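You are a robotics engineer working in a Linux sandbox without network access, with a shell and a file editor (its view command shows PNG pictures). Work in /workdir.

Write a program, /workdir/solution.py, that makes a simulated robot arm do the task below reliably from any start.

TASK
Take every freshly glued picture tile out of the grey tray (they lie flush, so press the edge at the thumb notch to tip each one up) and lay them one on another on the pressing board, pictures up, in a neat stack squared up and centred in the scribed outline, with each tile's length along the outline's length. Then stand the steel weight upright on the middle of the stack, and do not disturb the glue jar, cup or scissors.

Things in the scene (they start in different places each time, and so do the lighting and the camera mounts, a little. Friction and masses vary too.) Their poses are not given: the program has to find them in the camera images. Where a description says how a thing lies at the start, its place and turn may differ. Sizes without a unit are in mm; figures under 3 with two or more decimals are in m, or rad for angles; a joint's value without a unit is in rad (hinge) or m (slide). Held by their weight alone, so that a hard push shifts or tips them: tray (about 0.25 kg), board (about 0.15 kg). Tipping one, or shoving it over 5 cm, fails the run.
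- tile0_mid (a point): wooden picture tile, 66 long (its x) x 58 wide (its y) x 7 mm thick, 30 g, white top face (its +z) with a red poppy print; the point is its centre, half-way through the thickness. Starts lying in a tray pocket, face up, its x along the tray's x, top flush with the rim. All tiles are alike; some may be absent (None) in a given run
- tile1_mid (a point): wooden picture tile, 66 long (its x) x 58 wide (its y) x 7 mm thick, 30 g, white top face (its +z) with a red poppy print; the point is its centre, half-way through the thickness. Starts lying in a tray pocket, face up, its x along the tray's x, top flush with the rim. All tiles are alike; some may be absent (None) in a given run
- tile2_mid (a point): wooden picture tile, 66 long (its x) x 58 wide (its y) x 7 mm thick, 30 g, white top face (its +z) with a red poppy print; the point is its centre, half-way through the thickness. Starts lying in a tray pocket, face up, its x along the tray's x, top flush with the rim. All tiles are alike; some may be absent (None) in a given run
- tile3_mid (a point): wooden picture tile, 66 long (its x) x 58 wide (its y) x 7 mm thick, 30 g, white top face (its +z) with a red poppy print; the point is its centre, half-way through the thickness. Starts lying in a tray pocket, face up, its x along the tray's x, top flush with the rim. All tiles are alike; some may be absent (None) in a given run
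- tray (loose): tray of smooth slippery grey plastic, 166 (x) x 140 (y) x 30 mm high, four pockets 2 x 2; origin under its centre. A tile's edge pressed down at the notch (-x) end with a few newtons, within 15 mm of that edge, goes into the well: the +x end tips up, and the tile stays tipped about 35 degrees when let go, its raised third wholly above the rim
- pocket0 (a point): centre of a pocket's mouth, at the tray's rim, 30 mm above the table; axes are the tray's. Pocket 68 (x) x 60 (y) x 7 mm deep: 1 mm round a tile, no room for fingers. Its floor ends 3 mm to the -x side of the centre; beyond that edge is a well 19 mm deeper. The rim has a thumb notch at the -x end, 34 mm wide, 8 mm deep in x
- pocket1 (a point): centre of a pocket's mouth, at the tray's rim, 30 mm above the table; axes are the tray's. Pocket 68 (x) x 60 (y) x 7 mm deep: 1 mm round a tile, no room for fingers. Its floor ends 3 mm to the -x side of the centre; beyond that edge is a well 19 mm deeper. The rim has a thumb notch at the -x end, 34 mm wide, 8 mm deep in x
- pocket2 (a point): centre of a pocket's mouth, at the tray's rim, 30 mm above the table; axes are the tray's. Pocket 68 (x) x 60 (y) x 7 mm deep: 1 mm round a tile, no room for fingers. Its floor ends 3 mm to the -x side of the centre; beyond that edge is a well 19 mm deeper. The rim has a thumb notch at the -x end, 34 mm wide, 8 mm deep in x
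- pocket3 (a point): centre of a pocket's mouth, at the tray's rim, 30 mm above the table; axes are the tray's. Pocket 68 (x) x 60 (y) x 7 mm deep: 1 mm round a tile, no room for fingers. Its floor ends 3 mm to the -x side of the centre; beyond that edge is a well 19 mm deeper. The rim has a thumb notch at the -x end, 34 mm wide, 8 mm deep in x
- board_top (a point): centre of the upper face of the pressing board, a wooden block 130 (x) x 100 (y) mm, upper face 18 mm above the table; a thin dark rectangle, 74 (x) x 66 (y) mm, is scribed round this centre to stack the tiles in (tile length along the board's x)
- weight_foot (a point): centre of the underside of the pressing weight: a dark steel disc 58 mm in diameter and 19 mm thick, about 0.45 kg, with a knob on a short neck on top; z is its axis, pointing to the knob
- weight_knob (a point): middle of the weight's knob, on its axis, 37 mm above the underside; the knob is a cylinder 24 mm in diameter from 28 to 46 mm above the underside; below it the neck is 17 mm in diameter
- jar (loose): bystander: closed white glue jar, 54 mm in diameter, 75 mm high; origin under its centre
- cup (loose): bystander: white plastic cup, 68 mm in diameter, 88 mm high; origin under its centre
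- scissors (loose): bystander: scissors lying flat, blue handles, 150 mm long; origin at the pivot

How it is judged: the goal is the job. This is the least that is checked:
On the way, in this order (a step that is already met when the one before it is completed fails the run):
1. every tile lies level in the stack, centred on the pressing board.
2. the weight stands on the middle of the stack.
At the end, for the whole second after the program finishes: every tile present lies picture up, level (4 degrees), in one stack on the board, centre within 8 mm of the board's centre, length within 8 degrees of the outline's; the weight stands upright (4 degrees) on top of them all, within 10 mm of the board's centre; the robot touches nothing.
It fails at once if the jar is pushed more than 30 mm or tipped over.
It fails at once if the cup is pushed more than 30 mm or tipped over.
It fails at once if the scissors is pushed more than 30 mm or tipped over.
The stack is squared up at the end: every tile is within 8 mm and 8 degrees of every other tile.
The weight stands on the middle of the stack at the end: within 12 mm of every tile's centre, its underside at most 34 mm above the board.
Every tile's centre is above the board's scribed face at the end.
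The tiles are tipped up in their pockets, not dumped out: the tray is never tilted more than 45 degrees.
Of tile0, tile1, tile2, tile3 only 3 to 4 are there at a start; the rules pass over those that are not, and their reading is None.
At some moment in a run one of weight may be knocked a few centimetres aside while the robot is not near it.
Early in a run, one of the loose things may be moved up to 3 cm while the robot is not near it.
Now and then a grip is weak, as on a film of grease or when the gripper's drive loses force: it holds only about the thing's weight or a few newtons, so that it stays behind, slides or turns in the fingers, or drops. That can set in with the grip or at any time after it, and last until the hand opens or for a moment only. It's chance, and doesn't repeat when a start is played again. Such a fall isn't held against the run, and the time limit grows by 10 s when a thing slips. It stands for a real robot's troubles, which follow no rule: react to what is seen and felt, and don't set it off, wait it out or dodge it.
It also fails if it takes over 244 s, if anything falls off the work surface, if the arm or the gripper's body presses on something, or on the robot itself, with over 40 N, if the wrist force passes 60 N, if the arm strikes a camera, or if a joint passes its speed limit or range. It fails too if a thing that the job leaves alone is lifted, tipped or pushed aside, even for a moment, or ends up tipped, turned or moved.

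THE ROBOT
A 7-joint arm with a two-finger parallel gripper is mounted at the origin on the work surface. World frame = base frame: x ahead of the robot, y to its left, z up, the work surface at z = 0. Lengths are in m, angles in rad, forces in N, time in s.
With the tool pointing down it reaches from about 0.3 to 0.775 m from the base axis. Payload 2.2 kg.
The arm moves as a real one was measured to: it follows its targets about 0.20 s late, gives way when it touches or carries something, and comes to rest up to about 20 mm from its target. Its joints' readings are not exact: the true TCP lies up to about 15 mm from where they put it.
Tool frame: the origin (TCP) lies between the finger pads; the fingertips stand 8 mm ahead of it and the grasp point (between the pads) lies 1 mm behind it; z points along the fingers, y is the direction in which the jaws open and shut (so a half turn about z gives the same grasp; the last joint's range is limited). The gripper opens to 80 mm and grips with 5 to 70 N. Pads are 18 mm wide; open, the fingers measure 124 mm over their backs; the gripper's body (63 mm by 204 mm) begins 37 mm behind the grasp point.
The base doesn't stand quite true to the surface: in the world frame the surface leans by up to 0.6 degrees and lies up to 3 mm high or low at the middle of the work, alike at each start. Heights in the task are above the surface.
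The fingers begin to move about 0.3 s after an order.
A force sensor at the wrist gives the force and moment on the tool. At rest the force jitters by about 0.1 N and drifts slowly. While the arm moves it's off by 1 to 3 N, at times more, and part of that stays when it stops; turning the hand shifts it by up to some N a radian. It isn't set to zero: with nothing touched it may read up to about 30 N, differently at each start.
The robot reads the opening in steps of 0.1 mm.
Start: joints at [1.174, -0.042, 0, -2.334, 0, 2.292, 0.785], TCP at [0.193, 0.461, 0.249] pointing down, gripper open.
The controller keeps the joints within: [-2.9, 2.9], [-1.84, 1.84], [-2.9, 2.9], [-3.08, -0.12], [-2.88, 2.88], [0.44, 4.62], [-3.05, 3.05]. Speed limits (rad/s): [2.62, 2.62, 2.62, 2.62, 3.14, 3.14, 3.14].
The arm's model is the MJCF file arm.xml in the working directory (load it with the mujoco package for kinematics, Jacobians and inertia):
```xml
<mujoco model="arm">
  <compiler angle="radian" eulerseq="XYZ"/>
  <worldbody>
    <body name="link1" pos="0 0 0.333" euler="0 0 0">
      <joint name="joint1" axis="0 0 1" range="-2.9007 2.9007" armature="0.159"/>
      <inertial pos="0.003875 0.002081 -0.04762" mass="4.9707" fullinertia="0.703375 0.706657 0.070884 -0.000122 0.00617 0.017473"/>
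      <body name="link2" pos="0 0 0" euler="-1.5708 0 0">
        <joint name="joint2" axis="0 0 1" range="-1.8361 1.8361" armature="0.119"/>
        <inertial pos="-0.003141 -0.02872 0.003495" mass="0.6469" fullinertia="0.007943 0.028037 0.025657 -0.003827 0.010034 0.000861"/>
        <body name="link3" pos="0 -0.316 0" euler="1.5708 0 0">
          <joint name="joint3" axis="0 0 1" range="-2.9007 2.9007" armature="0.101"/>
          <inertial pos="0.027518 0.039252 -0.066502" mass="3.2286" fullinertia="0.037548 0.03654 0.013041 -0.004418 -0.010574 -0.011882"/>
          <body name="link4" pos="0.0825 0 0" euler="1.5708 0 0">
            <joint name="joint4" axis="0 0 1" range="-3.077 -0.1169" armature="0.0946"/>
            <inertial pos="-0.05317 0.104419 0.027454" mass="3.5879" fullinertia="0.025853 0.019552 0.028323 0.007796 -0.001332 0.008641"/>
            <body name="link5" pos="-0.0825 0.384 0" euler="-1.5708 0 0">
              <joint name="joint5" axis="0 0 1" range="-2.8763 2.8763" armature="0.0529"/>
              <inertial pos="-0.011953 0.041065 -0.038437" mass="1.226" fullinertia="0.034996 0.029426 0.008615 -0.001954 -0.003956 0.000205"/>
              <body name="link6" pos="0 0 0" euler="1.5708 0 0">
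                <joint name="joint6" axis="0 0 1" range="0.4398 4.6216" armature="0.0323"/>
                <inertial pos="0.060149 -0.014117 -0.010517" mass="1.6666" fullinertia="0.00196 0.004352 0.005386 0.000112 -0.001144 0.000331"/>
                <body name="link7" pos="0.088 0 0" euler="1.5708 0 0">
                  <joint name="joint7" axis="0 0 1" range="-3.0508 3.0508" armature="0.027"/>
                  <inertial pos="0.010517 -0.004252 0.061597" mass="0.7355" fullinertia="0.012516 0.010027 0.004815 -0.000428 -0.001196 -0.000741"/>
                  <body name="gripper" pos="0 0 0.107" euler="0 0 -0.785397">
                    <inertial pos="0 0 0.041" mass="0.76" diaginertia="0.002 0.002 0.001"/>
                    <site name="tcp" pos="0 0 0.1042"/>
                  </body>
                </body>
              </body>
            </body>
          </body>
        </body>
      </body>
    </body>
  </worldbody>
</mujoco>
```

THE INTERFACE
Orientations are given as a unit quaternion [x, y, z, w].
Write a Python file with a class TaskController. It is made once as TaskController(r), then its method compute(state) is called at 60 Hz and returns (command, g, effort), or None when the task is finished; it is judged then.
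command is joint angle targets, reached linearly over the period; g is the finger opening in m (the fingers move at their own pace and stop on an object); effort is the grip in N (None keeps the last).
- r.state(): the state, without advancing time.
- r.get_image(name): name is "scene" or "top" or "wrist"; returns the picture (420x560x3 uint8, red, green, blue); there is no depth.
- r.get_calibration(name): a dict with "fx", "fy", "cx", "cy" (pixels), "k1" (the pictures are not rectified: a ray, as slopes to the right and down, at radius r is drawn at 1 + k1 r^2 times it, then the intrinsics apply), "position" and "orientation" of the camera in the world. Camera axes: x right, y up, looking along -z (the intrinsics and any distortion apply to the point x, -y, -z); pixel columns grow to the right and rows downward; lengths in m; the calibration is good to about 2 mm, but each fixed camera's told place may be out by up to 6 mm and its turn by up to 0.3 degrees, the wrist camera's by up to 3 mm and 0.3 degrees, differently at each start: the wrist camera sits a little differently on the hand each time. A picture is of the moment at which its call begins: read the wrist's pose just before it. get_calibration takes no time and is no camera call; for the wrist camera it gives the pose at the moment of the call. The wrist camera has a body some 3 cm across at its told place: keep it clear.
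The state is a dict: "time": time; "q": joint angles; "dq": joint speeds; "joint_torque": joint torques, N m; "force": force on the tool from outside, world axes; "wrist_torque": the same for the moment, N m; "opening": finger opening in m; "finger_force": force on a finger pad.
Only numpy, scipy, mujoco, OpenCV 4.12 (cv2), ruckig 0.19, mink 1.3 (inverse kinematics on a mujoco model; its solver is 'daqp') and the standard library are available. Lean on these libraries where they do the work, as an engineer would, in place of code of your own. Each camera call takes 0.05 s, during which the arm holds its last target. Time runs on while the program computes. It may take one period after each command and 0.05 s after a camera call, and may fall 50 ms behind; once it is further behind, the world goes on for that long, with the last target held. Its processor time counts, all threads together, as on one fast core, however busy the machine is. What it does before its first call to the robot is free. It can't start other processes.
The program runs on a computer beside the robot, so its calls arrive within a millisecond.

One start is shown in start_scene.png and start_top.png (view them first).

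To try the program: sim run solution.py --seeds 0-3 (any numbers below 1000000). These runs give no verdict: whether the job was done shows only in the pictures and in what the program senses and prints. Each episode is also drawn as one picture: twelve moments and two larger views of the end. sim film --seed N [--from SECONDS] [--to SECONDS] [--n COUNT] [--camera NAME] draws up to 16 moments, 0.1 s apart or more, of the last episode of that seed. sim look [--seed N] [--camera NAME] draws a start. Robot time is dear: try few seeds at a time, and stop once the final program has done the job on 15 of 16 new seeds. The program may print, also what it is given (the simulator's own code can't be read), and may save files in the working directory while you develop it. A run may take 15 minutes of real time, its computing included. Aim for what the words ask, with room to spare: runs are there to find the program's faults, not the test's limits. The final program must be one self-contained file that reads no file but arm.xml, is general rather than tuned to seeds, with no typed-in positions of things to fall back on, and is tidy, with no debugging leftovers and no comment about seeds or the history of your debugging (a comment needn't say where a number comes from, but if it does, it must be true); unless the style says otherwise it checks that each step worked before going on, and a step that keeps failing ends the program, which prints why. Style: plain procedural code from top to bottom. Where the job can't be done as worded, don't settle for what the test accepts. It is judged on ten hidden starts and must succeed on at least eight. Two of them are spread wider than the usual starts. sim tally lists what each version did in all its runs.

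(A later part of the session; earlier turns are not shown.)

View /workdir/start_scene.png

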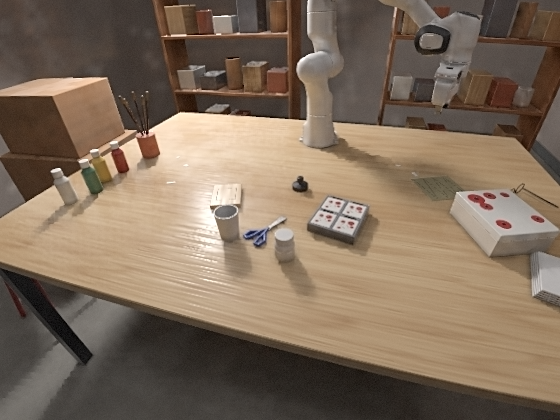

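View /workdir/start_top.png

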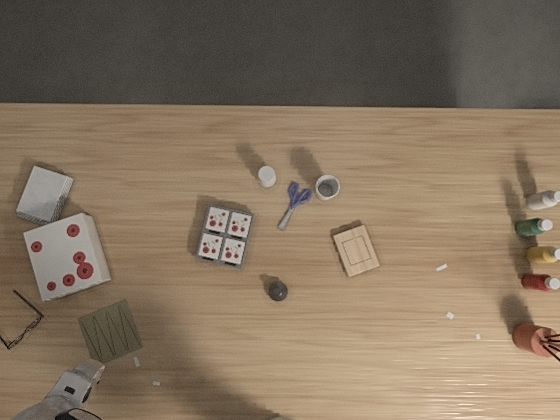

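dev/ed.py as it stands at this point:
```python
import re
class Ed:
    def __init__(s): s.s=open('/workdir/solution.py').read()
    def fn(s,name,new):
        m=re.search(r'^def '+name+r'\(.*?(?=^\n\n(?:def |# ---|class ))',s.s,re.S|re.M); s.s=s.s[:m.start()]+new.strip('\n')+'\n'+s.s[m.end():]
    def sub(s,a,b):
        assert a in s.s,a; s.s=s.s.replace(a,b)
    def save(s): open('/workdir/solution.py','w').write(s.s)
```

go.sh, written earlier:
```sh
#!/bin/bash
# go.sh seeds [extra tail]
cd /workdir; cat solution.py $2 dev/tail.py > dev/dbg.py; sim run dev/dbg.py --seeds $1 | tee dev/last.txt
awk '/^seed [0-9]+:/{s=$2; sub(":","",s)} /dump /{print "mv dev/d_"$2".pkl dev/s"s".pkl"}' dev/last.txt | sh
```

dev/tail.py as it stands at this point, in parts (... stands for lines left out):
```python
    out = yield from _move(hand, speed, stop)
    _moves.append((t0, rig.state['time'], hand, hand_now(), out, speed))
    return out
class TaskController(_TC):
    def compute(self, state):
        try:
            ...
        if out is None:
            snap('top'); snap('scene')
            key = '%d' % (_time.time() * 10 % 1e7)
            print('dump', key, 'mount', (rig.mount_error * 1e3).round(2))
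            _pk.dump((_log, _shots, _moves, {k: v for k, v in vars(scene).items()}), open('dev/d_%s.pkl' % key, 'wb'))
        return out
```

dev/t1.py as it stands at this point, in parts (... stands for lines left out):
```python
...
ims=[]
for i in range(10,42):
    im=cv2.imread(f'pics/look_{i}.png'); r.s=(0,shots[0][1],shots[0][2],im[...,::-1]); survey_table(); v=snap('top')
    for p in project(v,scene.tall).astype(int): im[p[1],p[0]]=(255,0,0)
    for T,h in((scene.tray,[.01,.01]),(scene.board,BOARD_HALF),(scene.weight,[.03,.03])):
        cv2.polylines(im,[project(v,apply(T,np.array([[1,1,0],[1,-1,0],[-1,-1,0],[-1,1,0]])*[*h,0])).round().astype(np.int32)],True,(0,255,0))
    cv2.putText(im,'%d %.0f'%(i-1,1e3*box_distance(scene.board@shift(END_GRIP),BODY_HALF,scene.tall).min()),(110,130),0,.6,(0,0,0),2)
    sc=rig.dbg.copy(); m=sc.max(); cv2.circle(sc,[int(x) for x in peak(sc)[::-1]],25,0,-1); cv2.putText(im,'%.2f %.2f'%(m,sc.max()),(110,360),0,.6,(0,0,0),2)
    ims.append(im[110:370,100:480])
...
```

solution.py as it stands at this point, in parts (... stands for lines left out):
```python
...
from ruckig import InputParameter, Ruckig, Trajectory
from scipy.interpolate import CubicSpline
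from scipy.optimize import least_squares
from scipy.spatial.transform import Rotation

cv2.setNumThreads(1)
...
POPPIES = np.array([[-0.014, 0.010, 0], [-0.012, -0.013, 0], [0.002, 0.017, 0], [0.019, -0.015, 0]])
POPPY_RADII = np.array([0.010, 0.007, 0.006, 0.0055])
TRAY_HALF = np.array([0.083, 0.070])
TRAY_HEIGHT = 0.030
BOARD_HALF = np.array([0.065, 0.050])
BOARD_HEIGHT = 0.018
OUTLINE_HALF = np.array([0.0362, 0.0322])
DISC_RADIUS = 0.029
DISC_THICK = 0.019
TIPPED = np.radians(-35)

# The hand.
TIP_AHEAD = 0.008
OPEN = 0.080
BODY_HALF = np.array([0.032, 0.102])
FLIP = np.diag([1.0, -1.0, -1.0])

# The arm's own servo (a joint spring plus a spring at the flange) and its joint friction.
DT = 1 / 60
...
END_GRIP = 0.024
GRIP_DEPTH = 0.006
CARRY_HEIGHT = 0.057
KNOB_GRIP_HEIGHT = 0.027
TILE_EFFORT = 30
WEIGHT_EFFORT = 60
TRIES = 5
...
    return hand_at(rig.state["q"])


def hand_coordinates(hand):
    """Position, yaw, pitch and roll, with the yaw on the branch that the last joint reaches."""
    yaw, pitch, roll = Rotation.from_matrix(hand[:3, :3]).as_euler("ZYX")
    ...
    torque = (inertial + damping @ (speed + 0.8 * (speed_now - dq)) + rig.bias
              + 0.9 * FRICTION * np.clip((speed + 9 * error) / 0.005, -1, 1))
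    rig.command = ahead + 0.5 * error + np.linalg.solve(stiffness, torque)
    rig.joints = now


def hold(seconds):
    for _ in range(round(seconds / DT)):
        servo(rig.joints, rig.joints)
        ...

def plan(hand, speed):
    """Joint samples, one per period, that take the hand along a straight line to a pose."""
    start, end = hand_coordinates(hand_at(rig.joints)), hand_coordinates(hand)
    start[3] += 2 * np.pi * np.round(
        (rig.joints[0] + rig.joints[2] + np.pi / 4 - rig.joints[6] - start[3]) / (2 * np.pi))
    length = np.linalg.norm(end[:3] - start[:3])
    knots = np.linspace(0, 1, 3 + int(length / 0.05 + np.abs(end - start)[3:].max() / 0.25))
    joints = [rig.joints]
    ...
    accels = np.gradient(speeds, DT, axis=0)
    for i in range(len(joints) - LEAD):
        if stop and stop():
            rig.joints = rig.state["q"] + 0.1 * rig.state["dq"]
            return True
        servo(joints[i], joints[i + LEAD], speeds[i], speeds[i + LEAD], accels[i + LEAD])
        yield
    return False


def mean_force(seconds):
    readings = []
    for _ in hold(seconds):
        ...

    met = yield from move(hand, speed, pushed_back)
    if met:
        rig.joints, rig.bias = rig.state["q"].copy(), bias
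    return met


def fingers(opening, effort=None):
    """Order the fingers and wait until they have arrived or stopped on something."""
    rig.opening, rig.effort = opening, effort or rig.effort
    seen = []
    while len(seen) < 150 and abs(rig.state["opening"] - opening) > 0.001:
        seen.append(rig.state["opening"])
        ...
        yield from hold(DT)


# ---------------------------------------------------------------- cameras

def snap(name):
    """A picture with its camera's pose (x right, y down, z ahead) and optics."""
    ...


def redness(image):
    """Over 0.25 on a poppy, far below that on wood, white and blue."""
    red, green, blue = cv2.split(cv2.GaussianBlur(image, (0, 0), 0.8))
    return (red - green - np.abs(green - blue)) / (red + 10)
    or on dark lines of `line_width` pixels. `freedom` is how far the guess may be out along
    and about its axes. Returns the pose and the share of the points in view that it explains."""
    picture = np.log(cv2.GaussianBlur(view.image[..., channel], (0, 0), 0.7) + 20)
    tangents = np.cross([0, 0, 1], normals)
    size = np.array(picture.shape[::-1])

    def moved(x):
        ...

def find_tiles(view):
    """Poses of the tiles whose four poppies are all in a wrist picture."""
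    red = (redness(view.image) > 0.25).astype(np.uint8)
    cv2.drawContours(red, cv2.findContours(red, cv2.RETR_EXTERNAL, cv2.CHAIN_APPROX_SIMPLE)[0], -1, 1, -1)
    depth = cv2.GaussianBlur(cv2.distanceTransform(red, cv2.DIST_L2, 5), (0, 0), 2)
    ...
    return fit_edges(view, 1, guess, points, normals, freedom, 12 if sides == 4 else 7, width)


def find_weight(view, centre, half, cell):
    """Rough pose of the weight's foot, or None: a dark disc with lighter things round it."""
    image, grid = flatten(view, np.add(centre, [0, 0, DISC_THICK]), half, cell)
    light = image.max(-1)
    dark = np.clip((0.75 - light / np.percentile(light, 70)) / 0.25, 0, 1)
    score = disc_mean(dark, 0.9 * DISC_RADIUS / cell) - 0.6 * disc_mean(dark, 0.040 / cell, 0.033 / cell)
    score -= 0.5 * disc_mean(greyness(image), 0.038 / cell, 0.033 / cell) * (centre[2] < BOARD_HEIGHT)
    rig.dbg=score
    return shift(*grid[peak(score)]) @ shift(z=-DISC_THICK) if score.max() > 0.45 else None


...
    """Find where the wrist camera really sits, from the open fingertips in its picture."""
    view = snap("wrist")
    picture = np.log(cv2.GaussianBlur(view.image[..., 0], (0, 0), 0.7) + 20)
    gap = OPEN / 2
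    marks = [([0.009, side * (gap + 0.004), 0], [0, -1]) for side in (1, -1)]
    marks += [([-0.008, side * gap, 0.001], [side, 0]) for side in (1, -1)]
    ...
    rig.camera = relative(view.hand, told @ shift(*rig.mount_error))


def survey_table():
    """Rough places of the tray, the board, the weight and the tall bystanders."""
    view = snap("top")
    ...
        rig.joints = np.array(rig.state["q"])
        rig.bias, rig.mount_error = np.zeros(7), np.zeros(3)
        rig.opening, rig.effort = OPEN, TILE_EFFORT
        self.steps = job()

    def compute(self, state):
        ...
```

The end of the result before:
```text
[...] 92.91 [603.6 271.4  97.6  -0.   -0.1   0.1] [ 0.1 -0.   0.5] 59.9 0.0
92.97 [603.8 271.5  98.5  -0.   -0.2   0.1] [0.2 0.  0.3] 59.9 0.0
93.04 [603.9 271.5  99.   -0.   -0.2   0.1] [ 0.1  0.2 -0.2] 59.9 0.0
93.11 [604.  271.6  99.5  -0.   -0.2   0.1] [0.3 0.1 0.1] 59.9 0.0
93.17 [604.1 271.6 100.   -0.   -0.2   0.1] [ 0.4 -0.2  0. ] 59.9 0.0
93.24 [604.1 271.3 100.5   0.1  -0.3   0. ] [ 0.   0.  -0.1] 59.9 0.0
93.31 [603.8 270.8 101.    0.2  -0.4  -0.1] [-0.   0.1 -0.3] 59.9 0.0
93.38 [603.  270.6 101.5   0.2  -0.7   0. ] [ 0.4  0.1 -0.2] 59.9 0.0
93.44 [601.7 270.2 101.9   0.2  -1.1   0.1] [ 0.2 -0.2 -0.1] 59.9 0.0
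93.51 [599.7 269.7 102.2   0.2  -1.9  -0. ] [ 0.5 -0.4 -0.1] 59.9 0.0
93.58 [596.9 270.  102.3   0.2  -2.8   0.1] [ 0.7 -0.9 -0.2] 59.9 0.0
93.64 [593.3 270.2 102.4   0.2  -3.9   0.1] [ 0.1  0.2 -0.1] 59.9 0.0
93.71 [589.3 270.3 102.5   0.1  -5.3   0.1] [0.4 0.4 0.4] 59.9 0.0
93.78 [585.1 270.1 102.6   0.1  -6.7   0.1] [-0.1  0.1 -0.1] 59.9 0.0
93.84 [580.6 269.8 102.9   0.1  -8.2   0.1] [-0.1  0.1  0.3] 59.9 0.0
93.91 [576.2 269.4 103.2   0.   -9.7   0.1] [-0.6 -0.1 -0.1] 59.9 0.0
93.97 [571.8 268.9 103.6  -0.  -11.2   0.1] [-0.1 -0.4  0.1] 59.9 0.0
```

```bash
cd /workdir; python - <<'E'
import sys,re; sys.path.insert(0,'dev')
from ed import Ed
e=Ed()
e.sub("from scipy.spatial.transform","from scipy.spatial import KDTree\nfrom scipy.spatial.transform")
e.sub("TIPPED = np.radians(-35)\n","KNOB_RADIUS = 0.012\nWEIGHT_HEIGHT = 0.046\nTALL_HEIGHT = 0.090\nFLAT_HEIGHT = 0.012\nTIPPED = np.radians(-35)\n")
e.sub("TRAY_HEIGHT = 0.030\n","TRAY_HEIGHT = 0.030\nPOCKET_OFFSET = np.array([0.040, 0.034])\n")
e.sub("OUTLINE_HALF = np.array([0.0362, 0.0322])","OUTLINE_HALF = np.array([0.0362, 0.0322])   # to the middle of the scribed line")
e.sub("BODY_HALF = np.array([0.032, 0.102])\n","BODY_HALF = np.array([0.032, 0.102])\nBODY_HEIGHT = 0.045\n")
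e.sub("KNOB_GRIP_HEIGHT = 0.027\n","KNOB_GRIP_HEIGHT = 0.029\nTILE_OPENING = 0.076\nKNOB_OPENING = 0.048\n")
e.fn('hand_coordinates','''
def wrapped(angle):
    return (angle + np.pi) % (2 * np.pi) - np.pi


def twist_of(hand):
    """About how far a hand pose turns the last joint from the middle of its range."""
    return wrapped(yaw_of(hand) - np.arctan2(hand[1, 3], hand[0, 3]) - np.pi / 4)


def hand_coordinates(hand, twist):
    """Position, yaw, pitch and roll. The yaw is the one nearest to `twist` that the last joint
    can reach."""
    reachable = twist + wrapped(twist_of(hand) - twist)
    if abs(reachable) > np.pi + 0.15:
        reachable = twist_of(hand)
    angles = Rotation.from_matrix(hand[:3, :3]).as_euler("ZYX")
    return np.r_[hand[:3, 3], np.arctan2(hand[1, 3], hand[0, 3]) + np.pi / 4 + reachable, angles[1:]]
''')
e.sub('''    start, end = hand_coordinates(hand_at(rig.joints)), hand_coordinates(hand)
    start[3] += 2 * np.pi * np.round(
        (rig.joints[0] + rig.joints[2] + np.pi / 4 - rig.joints[6] - start[3]) / (2 * np.pi))
''','''    start, end = (hand_coordinates(h, -rig.joints[6]) for h in (hand_at(rig.joints), hand))
''')
e.sub('''    rig.joints = now
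''','''    rig.joints = now
    if rig.holding and rig.state["opening"] < rig.holding:
        rig.holding, rig.lost_at = None, hand_now()
''')
e.fn('settle','''
def settle(within=0.001):
    """Hold until the hand is still and on its target."""
    target = hand_at(rig.joints)
    for _ in range(45):
        if (np.linalg.norm(hand_now()[:3, 3] - target[:3, 3]) < within
                and np.abs(rig.state["dq"]).max() < 0.02):
            return
        yield from hold(DT)
''')
e.sub('''            rig.joints = rig.state["q"] + 0.1 * rig.state["dq"]
''','''            rig.joints = rig.state["q"].copy()
''')
e.sub('''        rig.joints, rig.bias = rig.state["q"].copy(), bias
''','''        rig.bias = bias
''')
e.sub('''def mean_force(''','''def travel(hand):
    """Go to a pose, by a way nearer to the robot if the straight one passes the jar or the cup."""
    here = hand_at(rig.joints)
    line = np.linspace(here[:2, 3], hand[:2, 3], 12)
    if (apart(here, hand) > 0.12 and min(here[2, 3], hand[2, 3]) < TALL_HEIGHT + 0.02
            and KDTree(scene.tall).query(line)[0].min() < 0.08):
        clear = scene.tall[:, 0].min() - 0.09
        for end in (here, hand):
            if end[0, 3] > clear or end is hand:
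                yield from move(shift(min(clear - end[0, 3], 0)) @ end)
    yield from move(hand)


def mean_force(''')
e.sub('''def fingers(opening, effort=None):
    """Order the fingers and wait until they have arrived or stopped on something."""
    rig.opening, rig.effort = opening, effort or rig.effort
''','''def fingers(opening):
    """Order the fingers and wait until they have arrived or stopped on something."""
    rig.opening, rig.holding = opening, None
''')
e.sub('''# ---------------------------------------------------------------- cameras
''','''def grasp(width, effort):
    """Shut the fingers on a thing of that width, and watch it from then on. Returns success."""
    rig.effort, rig.lost_at = effort, None
    yield from fingers(width - 0.012)
    if abs(rig.state["opening"] - width) < 0.004:
        rig.holding = width - 0.005
    return rig.holding is not None


# ---------------------------------------------------------------- cameras
''')
e.sub('''    tangents = np.cross([0, 0, 1], normals)
''','''    tangents = np.cross([0, 0, 1], normals)
''')
e.sub('redness(view.image) > 0.25','redness(view.image) > 0.17')
e.sub('"""Over 0.25 on a poppy, far below that on wood, white and blue."""','"""High on a poppy, near zero or below on wood, white and blue."""')
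e.sub("gap = OPEN / 2",'gap = rig.state["opening"] / 2')
e.sub("    rig.dbg=score\n","")
e.sub('''def find_weight(view, centre, half, cell):
    """Rough pose of the weight's foot, or None: a dark disc with lighter things round it."""
''','''def find_weight(view, centre, half, cell, on_wood=True):
    """Rough pose of the weight's foot, or None: a dark disc with lighter things round it."""
''')
e.sub('''    score -= 0.5 * disc_mean(greyness(image), 0.038 / cell, 0.033 / cell) * (centre[2] < BOARD_HEIGHT)
''','''    if on_wood:
        score -= 0.5 * disc_mean(greyness(image), 0.038 / cell, 0.033 / cell)
''')
i=e.s.index('def survey_table'); j=e.s.index('class TaskController')
e.s=e.s[:i]+'''def viewpoint(target, distance, turn):
    """The hand pose, turned like `turn`, from which the wrist camera has `target` in the part of
    its picture above the fingers."""
    hand = turn.copy()
    hand[:3, 3] += target[:3, 3] - apply(turn @ rig.camera, [0, -0.08 * distance, distance])
    return hand


def overhead(target, distance):
    """The viewpoint straight above a target."""
    return viewpoint(target, distance, pose(yaw=yaw_of(target), pitch=LOOK_PITCH))


def look(hand):
    yield from travel(hand)
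    yield from settle(0.004)
    return snap("wrist")


# ---------------------------------------------------------------- the table

def survey_table():
    """Rough places of the tray, the board, the weight and the bystanders."""
    view = snap("top")
    middle, half, cell = (0.55, 0.0), (0.30, 0.48), 0.002
    image, grid = flatten(view, [*middle, TRAY_HEIGHT], half, cell)
    red = redness(image) > 0.25
    if red.sum() < 20:
        raise GiveUp("no tiles are to be seen on the table")
    densest = grid[peak(disc_mean(red, 0.08 / cell))]
    poppies = grid[red & (np.linalg.norm(grid - densest, axis=-1) < 0.12)]
    scene.tray = pose((poppies.min(0) + poppies.max(0)) / 2)
    scene.board = find_board(view, [*middle, BOARD_HEIGHT], half, 0.003)
    scene.weight = find_weight(view, [*middle, 0], half, cell)
    if scene.weight is None:
        raise GiveUp("the weight is not to be seen on the table")

    def others(points):
        rest = (box_distance(scene.tray, 0, points) > 0.13) & (box_distance(scene.weight, 0, points) > 0.05)
        return np.vstack([points[rest][::4, :2], [2.0, 0.0]])

    image, grid = flatten(view, [0.65, 0, FLAT_HEIGHT], half, cell)
    scene.flat = others(grid[greyness(image) > 0.9])
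    image, grid = flatten(view, [0.65, 0, TALL_HEIGHT - 0.01], half, cell)
    blue = disc_mean(image[..., 2] > 1.2 * image[..., 0], 0.012 / cell) > 0.1
    white = (greyness(image) > 0.05) & ~blue
    cores = disc_mean(white, 0.022 / cell) > 0.7
    scene.tall = others(grid[white & (disc_mean(cores, 0.02 / cell) > 0.001)])


def table_height(points):
    """The table's height as the arm reckons it, from the board's and the tray's."""
    way = scene.tray[:2, 3] - scene.board[:2, 3]
    along = (points[..., :2] - scene.board[:2, 3]) @ way / (way @ way)
    return np.interp(along, [0, 1], [scene.board[2, 3] - BOARD_HEIGHT, scene.tray[2, 3] - TRAY_HEIGHT])


def ground(points, weight=True):
    """The height of whatever is known to lie under each point."""
    table = table_height(points)
    tops = [(box_distance(scene.tray, TRAY_HALF, points) < 0.002, table + TRAY_HEIGHT),
            (box_distance(scene.board, BOARD_HALF, points) < 0.002, scene.board[2, 3]),
            (box_distance(scene.board, TILE_HALF, points) < 0.002, slot(scene.stacked)[2, 3]),
            (KDTree(scene.flat).query(points[:, :2])[0] < 0.008, table + FLAT_HEIGHT),
            (KDTree(scene.tall).query(points[:, :2])[0] < 0.015, table + TALL_HEIGHT)]
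    if weight:
        distance = box_distance(scene.weight, 0, points)
        tops += [(distance < DISC_RADIUS + 0.003, scene.weight[2, 3] + DISC_THICK),
                 (distance < KNOB_RADIUS + 0.005, scene.weight[2, 3] + WEIGHT_HEIGHT)]
    return np.max([np.where(under, top, table) for under, top in tops], axis=0)


def headroom(hand, width, opening, weight=True):
    """The least height above the ground of the fingertips, from shut on `width` to open, of the
    gripper's body and of the camera."""
    tips = [[x, side * y, 0] for x in (-0.009, 0, 0.009) for side in (-1, 1)
            for y in np.linspace(width / 2 + 0.003, opening / 2 + 0.015, 4)]
    body = [[x, y, BODY_HEIGHT] for x in np.linspace(-1, 1, 3) * BODY_HALF[0]
            for y in np.linspace(-1, 1, 11) * BODY_HALF[1]]
    points = apply(hand, [*tips, *body, rig.camera[:3, 3] - [0, 0, 0.02]])
    return (points[:, 2] - ground(points, weight)).min()


def spare_spot():
    """A free place on the table near the hand."""
    spots = np.array([[x, y, 0] for x in np.arange(0.36, 0.6, 0.02) for y in np.arange(-0.36, 0.37, 0.02)])
    room = np.min([box_distance(scene.tray, TRAY_HALF, spots), box_distance(scene.board, BOARD_HALF, spots),
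                   KDTree(scene.flat).query(spots[:, :2])[0],
                   *[box_distance(thing, 0, spots) - 0.05 for thing in (scene.weight, *scene.strays)]], axis=0)
    spot = spots[np.argmax(np.minimum(room, 0.09) - 0.05 * box_distance(hand_now(), 0, spots))]
    return pose([*spot[:2], table_height(spot)], np.arctan2(spot[1], spot[0]))


def search_places():
    """Places from above which the camera sees all of the table round the tray and the board."""
    ends = np.array([scene.tray[:2, 3], scene.board[:2, 3]])
    return [shift(*(place + [ahead, 0]), TILE_THICK) for ahead in (-0.08, 0.06)
            for place in np.linspace(*ends[::int(np.sign(ahead))], 3)]


def at_carrying_height(hand):
    return pose([*hand[:2, 3], table_height(hand[:3, 3]) + CARRY_HEIGHT], yaw_of(hand))


# ---------------------------------------------------------------- the board

def choose_stack_turn():
    """The hand holds a tile by its far end. Turn the stack about if the hand would then brush
    the jar or the cup."""
    tall = np.c_[scene.tall, np.zeros(len(scene.tall))]
    plain, turned = (box_distance(scene.board @ shift(end), BODY_HALF, tall).min()
                     for end in (END_GRIP, -END_GRIP))
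    scene.stack_turn = pose(yaw=np.pi if plain < min(0.035, turned - 0.005) else 0.0)


def measure_board():
    """Find the empty board, starting from a rough idea of where it is."""
    for attempt in range(TRIES):
        turn = pose(yaw=yaw_of(scene.board), pitch=-0.1 * attempt)
        view = yield from look(viewpoint(scene.board, 0.24 + 0.02 * attempt, turn))
        board, share = fit_outline(view, find_board(view, scene.board[:3, 3], (0.11, 0.11), 0.001))
        if share > 0.7:
            scene.board = board if board[:3, 0] @ scene.board[:3, 0] > 0 else board @ pose(yaw=np.pi)
            return
    raise GiveUp("the outline on the board is not to be seen")


def slot(level):
    """Where the picture of the tile at that level (1 is the lowest) belongs."""
    return scene.board @ scene.stack_turn @ shift(z=level * TILE_THICK)


def in_slot(tile, level, slack=1.0):
    """Whether a tile lies within 3 mm and 3 degrees (times `slack`) of its place in the stack."""
    if tile is None:
        return False
    error = relative(slot(level), tile)
    return (np.linalg.norm(error[:2, 3]) < 0.003 * slack and abs(yaw_of(error)) < np.radians(3) * slack
            and abs(error[2, 3]) < 0.005 and tilt_of(error) < np.radians(4.5))


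def inspect_stack(level):
    """Look at a stack that should be `level` tiles high, and follow the board if it has moved.
    The camera goes over the outline's corner, to see two of its sides past the stack.
    Returns the last picture and the top tile (None if there is none to be seen)."""
    for rise in (0.0, 0.06):
        view = yield from look(scene.board @ shift(-0.038, 0.028, CARRY_HEIGHT - BOARD_HEIGHT + rise)
                               @ pose(pitch=-2 * rise))
        tiles = [tile for tile in find_tiles(view) if apart(tile, scene.board) < 0.06
                 and tile[2, 3] < view.hand[2, 3] - 0.003]
        top = max(tiles, key=lambda tile: tile[2, 3], default=None)
        guesses = [scene.board]
        if top is not None:
            guesses.append(pose([*top[:2, 3], scene.board[2, 3]], yaw_of(top @ scene.stack_turn)))
        fits = [fit_outline(view, guess, 2 if level else 4) for guess in guesses]
        board, share = fits[0] if fits[0][1] > 0.8 else max(fits, key=lambda fit: fit[1])
        if share > 0.7:
            scene.board = board
        if top is not None or (level == 0 and share > 0.7):
            break
        if level == 0 and rise == 0:
            yield from measure_board()
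    return view, top


def stack_is_sound(top):
    """Whether the stack's top is as it was left. If not, that tile no longer counts as stacked."""
    if scene.stacked == 0 or in_slot(top, scene.stacked, 1.6):
        return True
    say("the top of the stack is out of place")
    if top is None or top[2, 3] < slot(scene.stacked + 0.5)[2, 3]:
        scene.stacked -= 1
    return False


# ---------------------------------------------------------------- the tiles

def measure_tray():
    """Find the tray from the tiles in it, and count them."""
    for attempt in range(2 * TRIES):
        turn = pose(yaw=yaw_of(scene.tray), pitch=LOOK_PITCH + 0.15 * (attempt // 2 % 3))
        tiles = find_tiles((yield from look(viewpoint(scene.tray, 0.27 + 0.01 * attempt, turn))))
        if not tiles:
            continue
        axes = pose(yaw=yaw_of(sum(tiles)))
        places = apply(axes.T, [tile[:3, 3] for tile in tiles])
        tray = axes @ shift(*(places.min(0) + places.max(0)) / 2)
        centred = apart(tray, scene.tray) < 0.015 and abs(yaw_of(relative(tray, scene.tray))) < 0.2
        scene.tray = tray
        if len(tiles) == 4 or (len(tiles) == 3 and centred):
            scene.total = len(tiles)
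            return
    raise GiveUp("three or four tiles are not to be seen in the tray")


def over_tray(tile):
    return box_distance(scene.tray, TRAY_HALF, tile[:3, 3]) < 0.015


def seated(tile):
    """Whether a tile lies flush in a pocket."""
    return over_tray(tile) and abs(tile[2, 3] - scene.tray[2, 3]) < 0.0045 and tilt_of(tile) < np.radians(5)


def follow_tray(tiles):
    """Keep the tray's pose up to date from a tile that still lies in its pocket."""
    for tile in filter(seated, tiles):
        pocket = np.sign(relative(scene.tray, tile)[:2, 3]) * POCKET_OFFSET
        scene.tray = pose([*tile[:2, 3], scene.tray[2, 3]], yaw_of(tile)) @ shift(*-pocket)
        return


def find_stray(place):
    """The uppermost tile near a place that is neither in its pocket nor in the stack."""
    for pitch in (LOOK_PITCH, 0.0):
        tiles = find_tiles((yield from look(viewpoint(shift(*place[:2, 3], 0.02), 0.28, pose(pitch=pitch)))))
        strays = [tile for tile in tiles if not seated(tile) and not (
            apart(tile, scene.board) < 0.01 and tile[2, 3] < slot(scene.stacked + 0.5)[2, 3])]
        if strays:
            return max(strays, key=lambda tile: tile[2, 3])
    return None


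def next_tile():
    """The tile to take next: strays first, then those in the tray."""
    while scene.strays:
        tile = yield from find_stray(scene.strays.pop())
        if tile is not None:
            return tile
    for pitch in (LOOK_PITCH, 0.0):
        view = yield from look(viewpoint(scene.tray, 0.25, pose(yaw=yaw_of(scene.tray), pitch=pitch)))
        tiles = [tile for tile in find_tiles(view) if over_tray(tile)]
        if tiles:
            follow_tray(tiles)
            return min(tiles, key=lambda tile: (seated(tile), apart(tile, scene.board)))
    for place in search_places():
        tile = yield from find_stray(place)
        if tile is not None:
            return tile
    raise GiveUp("a tile is missing: it is nowhere to be seen with its picture up")


def look_at_tile(tile, turn):
    """Measure a tile again from close by; None if it is not there."""
    for distance, lean in ((0.16, 0.0), (0.21, 0.2)):
        view = yield from look(viewpoint(tile, distance, turn @ pose(pitch=lean)))
        near = [seen for seen in find_tiles(view) if np.linalg.norm(seen[:3, 3] - tile[:3, 3]) < 0.032]
        if near:
            return min(near, key=lambda seen: apart(seen, tile))
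        seen, share = fit_tile(view, tile, 12)
        if share > 0.75:
            return seen
    return None


def tip_up(tile):
    """Press a tile's notch end into the well with the shut fingers. Returns the pose that the
    tile should then have, or None. The hand leans, so that it presses with the fingertips' near
    edge, but so little that its body stays above the weight."""
    rig.opening = 0.0
    tile = yield from look_at_tile(tile, pose(yaw=yaw_of(tile), pitch=PRESS_PITCH))
    if tile is None:
        return None
    follow_tray([tile])
    level = pose(tile[:3, 3], yaw_of(tile))
    press = shift(-0.031) @ pose(pitch=PRESS_PITCH) @ shift(0.009)
    yield from fingers(0.0)
    yield from move(level @ shift(z=0.007) @ press)
    yield from touch(level @ shift(z=-0.019) @ press, 4.0, 0.02)
    yield from hold(0.15)
    yield from move(level @ shift(-0.004, 0, 0.012) @ press, 0.06)
    return level @ shift(-0.006) @ pose(pitch=TIPPED)


def tile_width(grip):
    return 2 * np.abs(grip[1, :2]) @ TILE_HALF


def tile_grips(tile):
    """The workable ways to take a tile, best first, each as the tile's pose in the hand: across
    its width or its length, by its middle or by its end."""
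    options = []
    for quarter in range(4):
        end = END_GRIP if quarter % 2 == 0 else END_GRIP - 0.004
        for along in (0.0, end):
            grip = pose([-along, 0, GRIP_DEPTH], quarter * np.pi / 2)
            hands = [target @ np.linalg.inv(grip) for target in (tile, slot(scene.stacked + 1))]
            taking, laying = (headroom(hand, tile_width(grip), TILE_OPENING) for hand in hands)
            awkward = sum(abs(twist_of(hand) + np.pi / 4) + 5 * (abs(twist_of(hand)) > 2.7) for hand in hands)
            if taking > 0.003 - GRIP_DEPTH:
                options.append((1000 * (min(taking, 0) + min(laying, 0)) - 0.4 * awkward
                                - quarter % 2 - 20 * along, grip))
    return [grip for _, grip in sorted(options, key=lambda option: -option[0])]


def held_tile(view, grip):
    """The tile's pose in the hand as the picture shows it, or None if it is gone or has turned.
    The jaws leave it free only to slide along the pads and to turn between them."""
    points, normals = tile_edges()
    freedom = np.array([0.01, 0.001, 0.01, 0.003, 0.3, 0.003])
    moved, share = fit_edges(view, 1, view.hand, apply(grip, points), normals @ grip[:3, :3].T, freedom, 12)
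    now = relative(view.hand, moved) @ grip
    return now if rig.holding and share > 0.6 and tilt_of(now) < np.radians(8) else None


def pick_tile(tile, grip):
    """Take a tile and hold it level at carrying height. Returns its pose in the hand, or None
    if the fingers did not get it."""
    hand = tile @ np.linalg.inv(grip)
    opening = min(OPEN, tile_width(grip) + 0.016)
    yield from fingers(opening)
    yield from move(hand @ shift(z=0.016))
    if (yield from touch(hand, 3.5, 0.025)):
        yield from move(hand_now() @ shift(z=0.001))
    yield from settle()
    short = relative(hand, hand_now())[2, 3]
    got = short < GRIP_DEPTH - 0.001 and (yield from grasp(tile_width(grip), TILE_EFFORT))
    if not got:
        scene.misses += 1
        yield from fingers(opening)
    slope = np.r_[0.008 * hand[2, 0] / np.sin(-TIPPED) * hand[:2, 0], 0]
    out = shift(*slope) @ shift(z=max(0.036, at_carrying_height(hand)[2, 3] - hand[2, 3])) @ hand
    yield from move(out, 0.07)
    return shift(z=-short) @ grip if got else None


def set_tile_aside():
    """Put the tile in the hand, however it hangs, on a free place on the table. The hand leans
    forward, so that a tile that hangs down lands picture up."""
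    spot = spare_spot()
    if rig.holding:
        yield from move(shift(z=0.05) @ at_carrying_height(hand_now()))
        yield from travel(spot @ pose([0, 0, CARRY_HEIGHT + 0.05], pitch=0.25))
    if rig.holding:
        yield from move(spot @ pose([0, 0, 0.07], pitch=0.25))
        yield from touch(spot @ pose([0.01, 0, 0.006], pitch=0.25), 2.5, 0.03)
    scene.strays.append(hand_now() if rig.lost_at is None else rig.lost_at)
    yield from fingers(OPEN)
    yield from move(shift(z=0.04) @ hand_now())


def lay_tile(grip):
    """Lay the tile in the hand on the stack, by touch. Returns whether it then lies in its place."""
    hand = slot(scene.stacked + 1) @ np.linalg.inv(grip)
    above = at_carrying_height(hand)
    if abs(yaw_of(relative(hand_now(), hand))) > 0.3:
        yield from move(above)
    yield from move(shift(z=0.007) @ hand)
    if (yield from touch(shift(z=-0.004) @ hand, 2.0, 0.012)):
        yield from move(shift(z=0.0005) @ hand_now())
    yield from fingers(min(OPEN, tile_width(grip) + 0.014))
    yield from move(above)
    _, top = yield from inspect_stack(scene.stacked + 1)
    return in_slot(top, scene.stacked + 1)


def stack_tile():
    """One try at adding a tile to the stack. Returns what went wrong, or None."""
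    tile = yield from next_tile()
    grips = [] if seated(tile) else tile_grips(tile)
    if not grips and over_tray(tile):
        tile = yield from tip_up(tile)
        if tile is None:
            return "the tile was not in its pocket"
        grips = [shift(-END_GRIP, 0, GRIP_DEPTH)]
    scene.strays.append(tile)
    if not grips:
        return "there is no room for the fingers round the tile"
    grip = grips[scene.misses % len(grips)]
    rig.opening = min(OPEN, tile_width(grip) + 0.016)
    seen = yield from look_at_tile(tile, tile @ np.linalg.inv(grip))
    if seen is None or tilt_of(relative(tile, seen)) > np.radians(12):
        return "the tile does not lie as expected"
    grip = yield from pick_tile(seen, grip)
    if grip is None:
        return "the fingers did not get the tile"
    scene.strays.pop()

    grip = held_tile((yield from look(at_carrying_height(hand_now()))), grip)
    if grip is not None:
        view, top = yield from inspect_stack(scene.stacked)
        grip = held_tile(view, grip)
    if grip is None:
        yield from set_tile_aside()
        return "the tile slipped"
    if not stack_is_sound(top):
        yield from set_tile_aside()
        scene.strays.append(scene.board)
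        return "the stack needs putting right first"
    if not (yield from lay_tile(grip)):
        scene.strays.append(scene.board)
        return "the tile did not land in its place"
    scene.stacked += 1
    return None


def stack_tiles():
    failures, highest = 0, scene.stacked
    while scene.stacked < scene.total:
        trouble = yield from stack_tile()
        say(trouble or f"{scene.stacked} of {scene.total} tiles stacked")
        if scene.stacked > highest:
            failures, highest, scene.misses = 0, scene.stacked, 0
        failures += trouble is not None
        if failures == TRIES:
            raise GiveUp(f"a tile cannot be stacked: {trouble}")


# ---------------------------------------------------------------- the weight

def look_at_weight(place, distance):
    """Look for the weight near a place. Returns whether it was found."""
    place = shift(*place[:2, 3], ground(place[None, :3, 3], weight=False)[0])
    view = yield from look(overhead(place, distance))
    rough = find_weight(view, place[:3, 3], (0.36 * distance, 0.55 * distance), 0.0015, on_wood=False)
    if rough is None:
        return False
    under = rough[:3, 3] + 0.01 * circle_normals(8)
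    foot = np.median(ground(under, weight=False))
    eye = view.frame[:3, 3] - [0, 0, DISC_THICK]
    rough[:3, 3] += (eye - rough[:3, 3]) * (foot - rough[2, 3]) / (eye[2] - rough[2, 3])
    weight, share = fit_weight(view, rough)
    if share > 0.45:
        scene.weight = weight
    return share > 0.45


def locate_weight():
    for place in (scene.weight, *search_places()):
        if (yield from look_at_weight(place, 0.30)) and (yield from look_at_weight(scene.weight, 0.20)):
            return
    raise GiveUp("the weight is not to be seen standing anywhere")


def carry_weight(target):
    """Take the weight by its knob and stand it on a target. Returns whether it stayed in the hand."""
    knob = scene.weight @ shift(z=KNOB_GRIP_HEIGHT)
    hand = max((knob @ pose(yaw=yaw) for yaw in (0.0, 0.5, -0.5, 1.0, -1.0, 1.5)),
               key=lambda hand: min(headroom(hand, 2 * KNOB_RADIUS, KNOB_OPENING, weight=False), 0.005))
    yield from fingers(KNOB_OPENING)
    yield from move(shift(z=0.026) @ hand)
    if (yield from touch(hand, 3.5, 0.04)):
        yield from move(shift(z=0.004) @ hand_now())
    yield from settle()
    held_at = hand_now()[2, 3] - scene.weight[2, 3]
    high = max(slot(scene.total)[2, 3], scene.weight[2, 3]) + 0.016 + held_at
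    if not (yield from grasp(2 * KNOB_RADIUS, WEIGHT_EFFORT)):
        yield from fingers(KNOB_OPENING)
    yield from move(pose([*hand[:2, 3], high], yaw_of(hand)), 0.12)
    if rig.holding:
        yield from travel(pose([*target[:2, 3], high], yaw_of(hand)))
    if rig.holding:
        yield from move(pose(target[:3, 3] + [0, 0, held_at + 0.016], yaw_of(hand)))
        yield from touch(pose(target[:3, 3] + [0, 0, held_at - 0.007], yaw_of(hand)), 3.5, 0.015)
    kept = rig.holding is not None
    if kept:
        scene.weight = shift(*target[:3, 3])
    elif rig.lost_at is not None:
        scene.weight = shift(*rig.lost_at[:2, 3])
    yield from fingers(KNOB_OPENING)
    yield from move(shift(z=0.03) @ hand_now())
    return kept


def stand_weight():
    """One try at standing the weight on the stack. Returns what went wrong, or None."""
    yield from locate_weight()
    if scene.stack_in_doubt:
        if box_distance(scene.board, BOARD_HALF, scene.weight[:3, 3]) < DISC_RADIUS:
            yield from carry_weight(spare_spot())
            return "the weight had to be cleared away from the stack"
        _, top = yield from inspect_stack(scene.stacked)
        if not stack_is_sound(top):
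            scene.strays.append(scene.board)
            return "the stack needs putting right first"
        scene.stack_in_doubt = False
        yield from locate_weight()
    if not (yield from carry_weight(slot(scene.total))):
        scene.stack_in_doubt = apart(scene.weight, scene.board) < 0.15
        return "the weight slipped"
    if not (yield from look_at_weight(scene.weight, 0.19)) or apart(scene.weight, scene.board) > 0.005:
        scene.stack_in_doubt = apart(scene.weight, scene.board) > 0.012
        return "the weight is not on the middle of the stack"
    return None


# ---------------------------------------------------------------- the job

def job():
    scene.stacked, scene.strays, scene.misses, scene.stack_in_doubt = 0, [], 0, False
    try:
        survey_table()
        choose_stack_turn()
        yield from hold(0.4)
        calibrate_wrist()
        yield from measure_board()
        yield from measure_tray()
        for _ in range(TRIES):
            yield from stack_tiles()
            trouble = yield from stand_weight()
            say(trouble or "done: the weight stands on the stack")
            if trouble is None:
                return
        raise GiveUp(f"the weight cannot be stood on the stack: {trouble}")
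    except GiveUp as reason:
        say(f"giving up: {reason}")


'''+e.s[j:]
e.sub("        self.steps = job()","        rig.holding, rig.lost_at = None, None\n        self.steps = job()")
e.save()
t=open('dev/tail.py').read()
t=t.replace("class TaskController(_TC):",'''_in_slot, _held, _fo, _fw = in_slot, held_tile, fit_outline, fit_weight
def _d(T): return np.r_[T[:3,3]*1000,Rotation.from_matrix(T[:3,:3]).as_euler('ZYX',degrees=True)].round(1).tolist()
_notes = []
def in_slot(tile, level, slack=1.0):
    if slack == 1.0: say('slot %d %s' % (level, None if tile is None else _d(relative(slot(level), tile))))
    return _in_slot(tile, level, slack)
_fe = fit_edges
def fit_edges(view, channel, guess, points, normals, freedom, reach, line_width=None):
    out = _fe(view, channel, guess, points, normals, freedom, reach, line_width)
    kind = 'outline' if line_width else 'weight' if channel == 0 else 'held' if freedom[1] < .002 else 'tile'
    _notes.append((rig.state['time'], kind, _d(out[0]), _d(relative(guess, out[0])), round(out[1], 2)))
    return out
class TaskController(_TC):''').replace("vars(scene).items()})","vars(scene).items()} | {'notes': _notes})").replace("            print('dump'","            print('weight err', _d(relative(scene.board, scene.weight))[:3], 'turn', _d(scene.stack_turn)[3], 'min shares', {k: float(min([n[4] for n in _notes if n[1] == k], default=-1)) for k in ('outline', 'weight', 'held')})\n            print('dump'")
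open('dev/tail.py','w').write(t)
E
sed -i 's/sc=rig.dbg.copy().*//' dev/t1.py
python - <<'E'
import re
t=open('/workdir/dev/t1.py').read().replace("project(v,scene.tall)","project(v,np.c_[scene.tall[:-1],np.full(len(scene.tall)-1,.08)])").replace("'%d %.0f'%(i-1,1e3*box_distance(scene.board@shift(END_GRIP),BODY_HALF,scene.tall).min())","'%d %.0f'%(i-1,(choose_stack_turn(),yaw_of(scene.stack_turn))[1])")
open('/workdir/dev/t1.py','w').write(t)
E
python dev/t1.py >/dev/null; dev/go.sh 21,30
```

View /workdir/m2.png

```text
seed 21: ran (131.38 s, 0.45 s of it while the program computed)
  peaks (forces smoothed over 0.04 s; joint_speed as a share of its limit): {'wrist_N': 6.52, 'joint_speed': 0.42}
  printed:
      31.2 s  slot 1 [0.0, 0.7, 1.1, 0.5, -1.6, -1.8]
      31.2 s  1 of 4 tiles stacked
      59.6 s  slot 2 [1.5, 1.4, 0.9, -1.1, -1.5, -1.6]
      59.6 s  2 of 4 tiles stacked
      82.0 s  slot 3 [1.1, 1.2, 1.4, 0.2, -1.6, -1.2]
      82.0 s  3 of 4 tiles stacked
     106.5 s  slot 4 [0.8, 1.1, 1.1, 0.4, -1.6, -1.3]
     106.5 s  4 of 4 tiles stacked
     129.8 s  giving up: the point [0.39  0.023 0.024] is out of reach
    weight err [-302.2, 154.3, -24.8] turn 0.0 min shares {'outline': 0.89, 'weight': 0.35, 'held': 0.72}
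    dump 2147762 mount [-0.07 -0.07  3.34]
seed 30: stopped at 29.15 s: the arm or the gripper's body pressed on something with over 40 N (29.15 s, 0.28 s of it while the program computed)
  peaks (forces smoothed over 0.04 s; joint_speed as a share of its limit): {'wrist_N': 6.37, 'joint_speed': 0.36}
seed 21 drawn, picture: /workdir/pics/film_4_21.png
seed 30 drawn, picture: /workdir/pics/film_4_30.png
2 run
```

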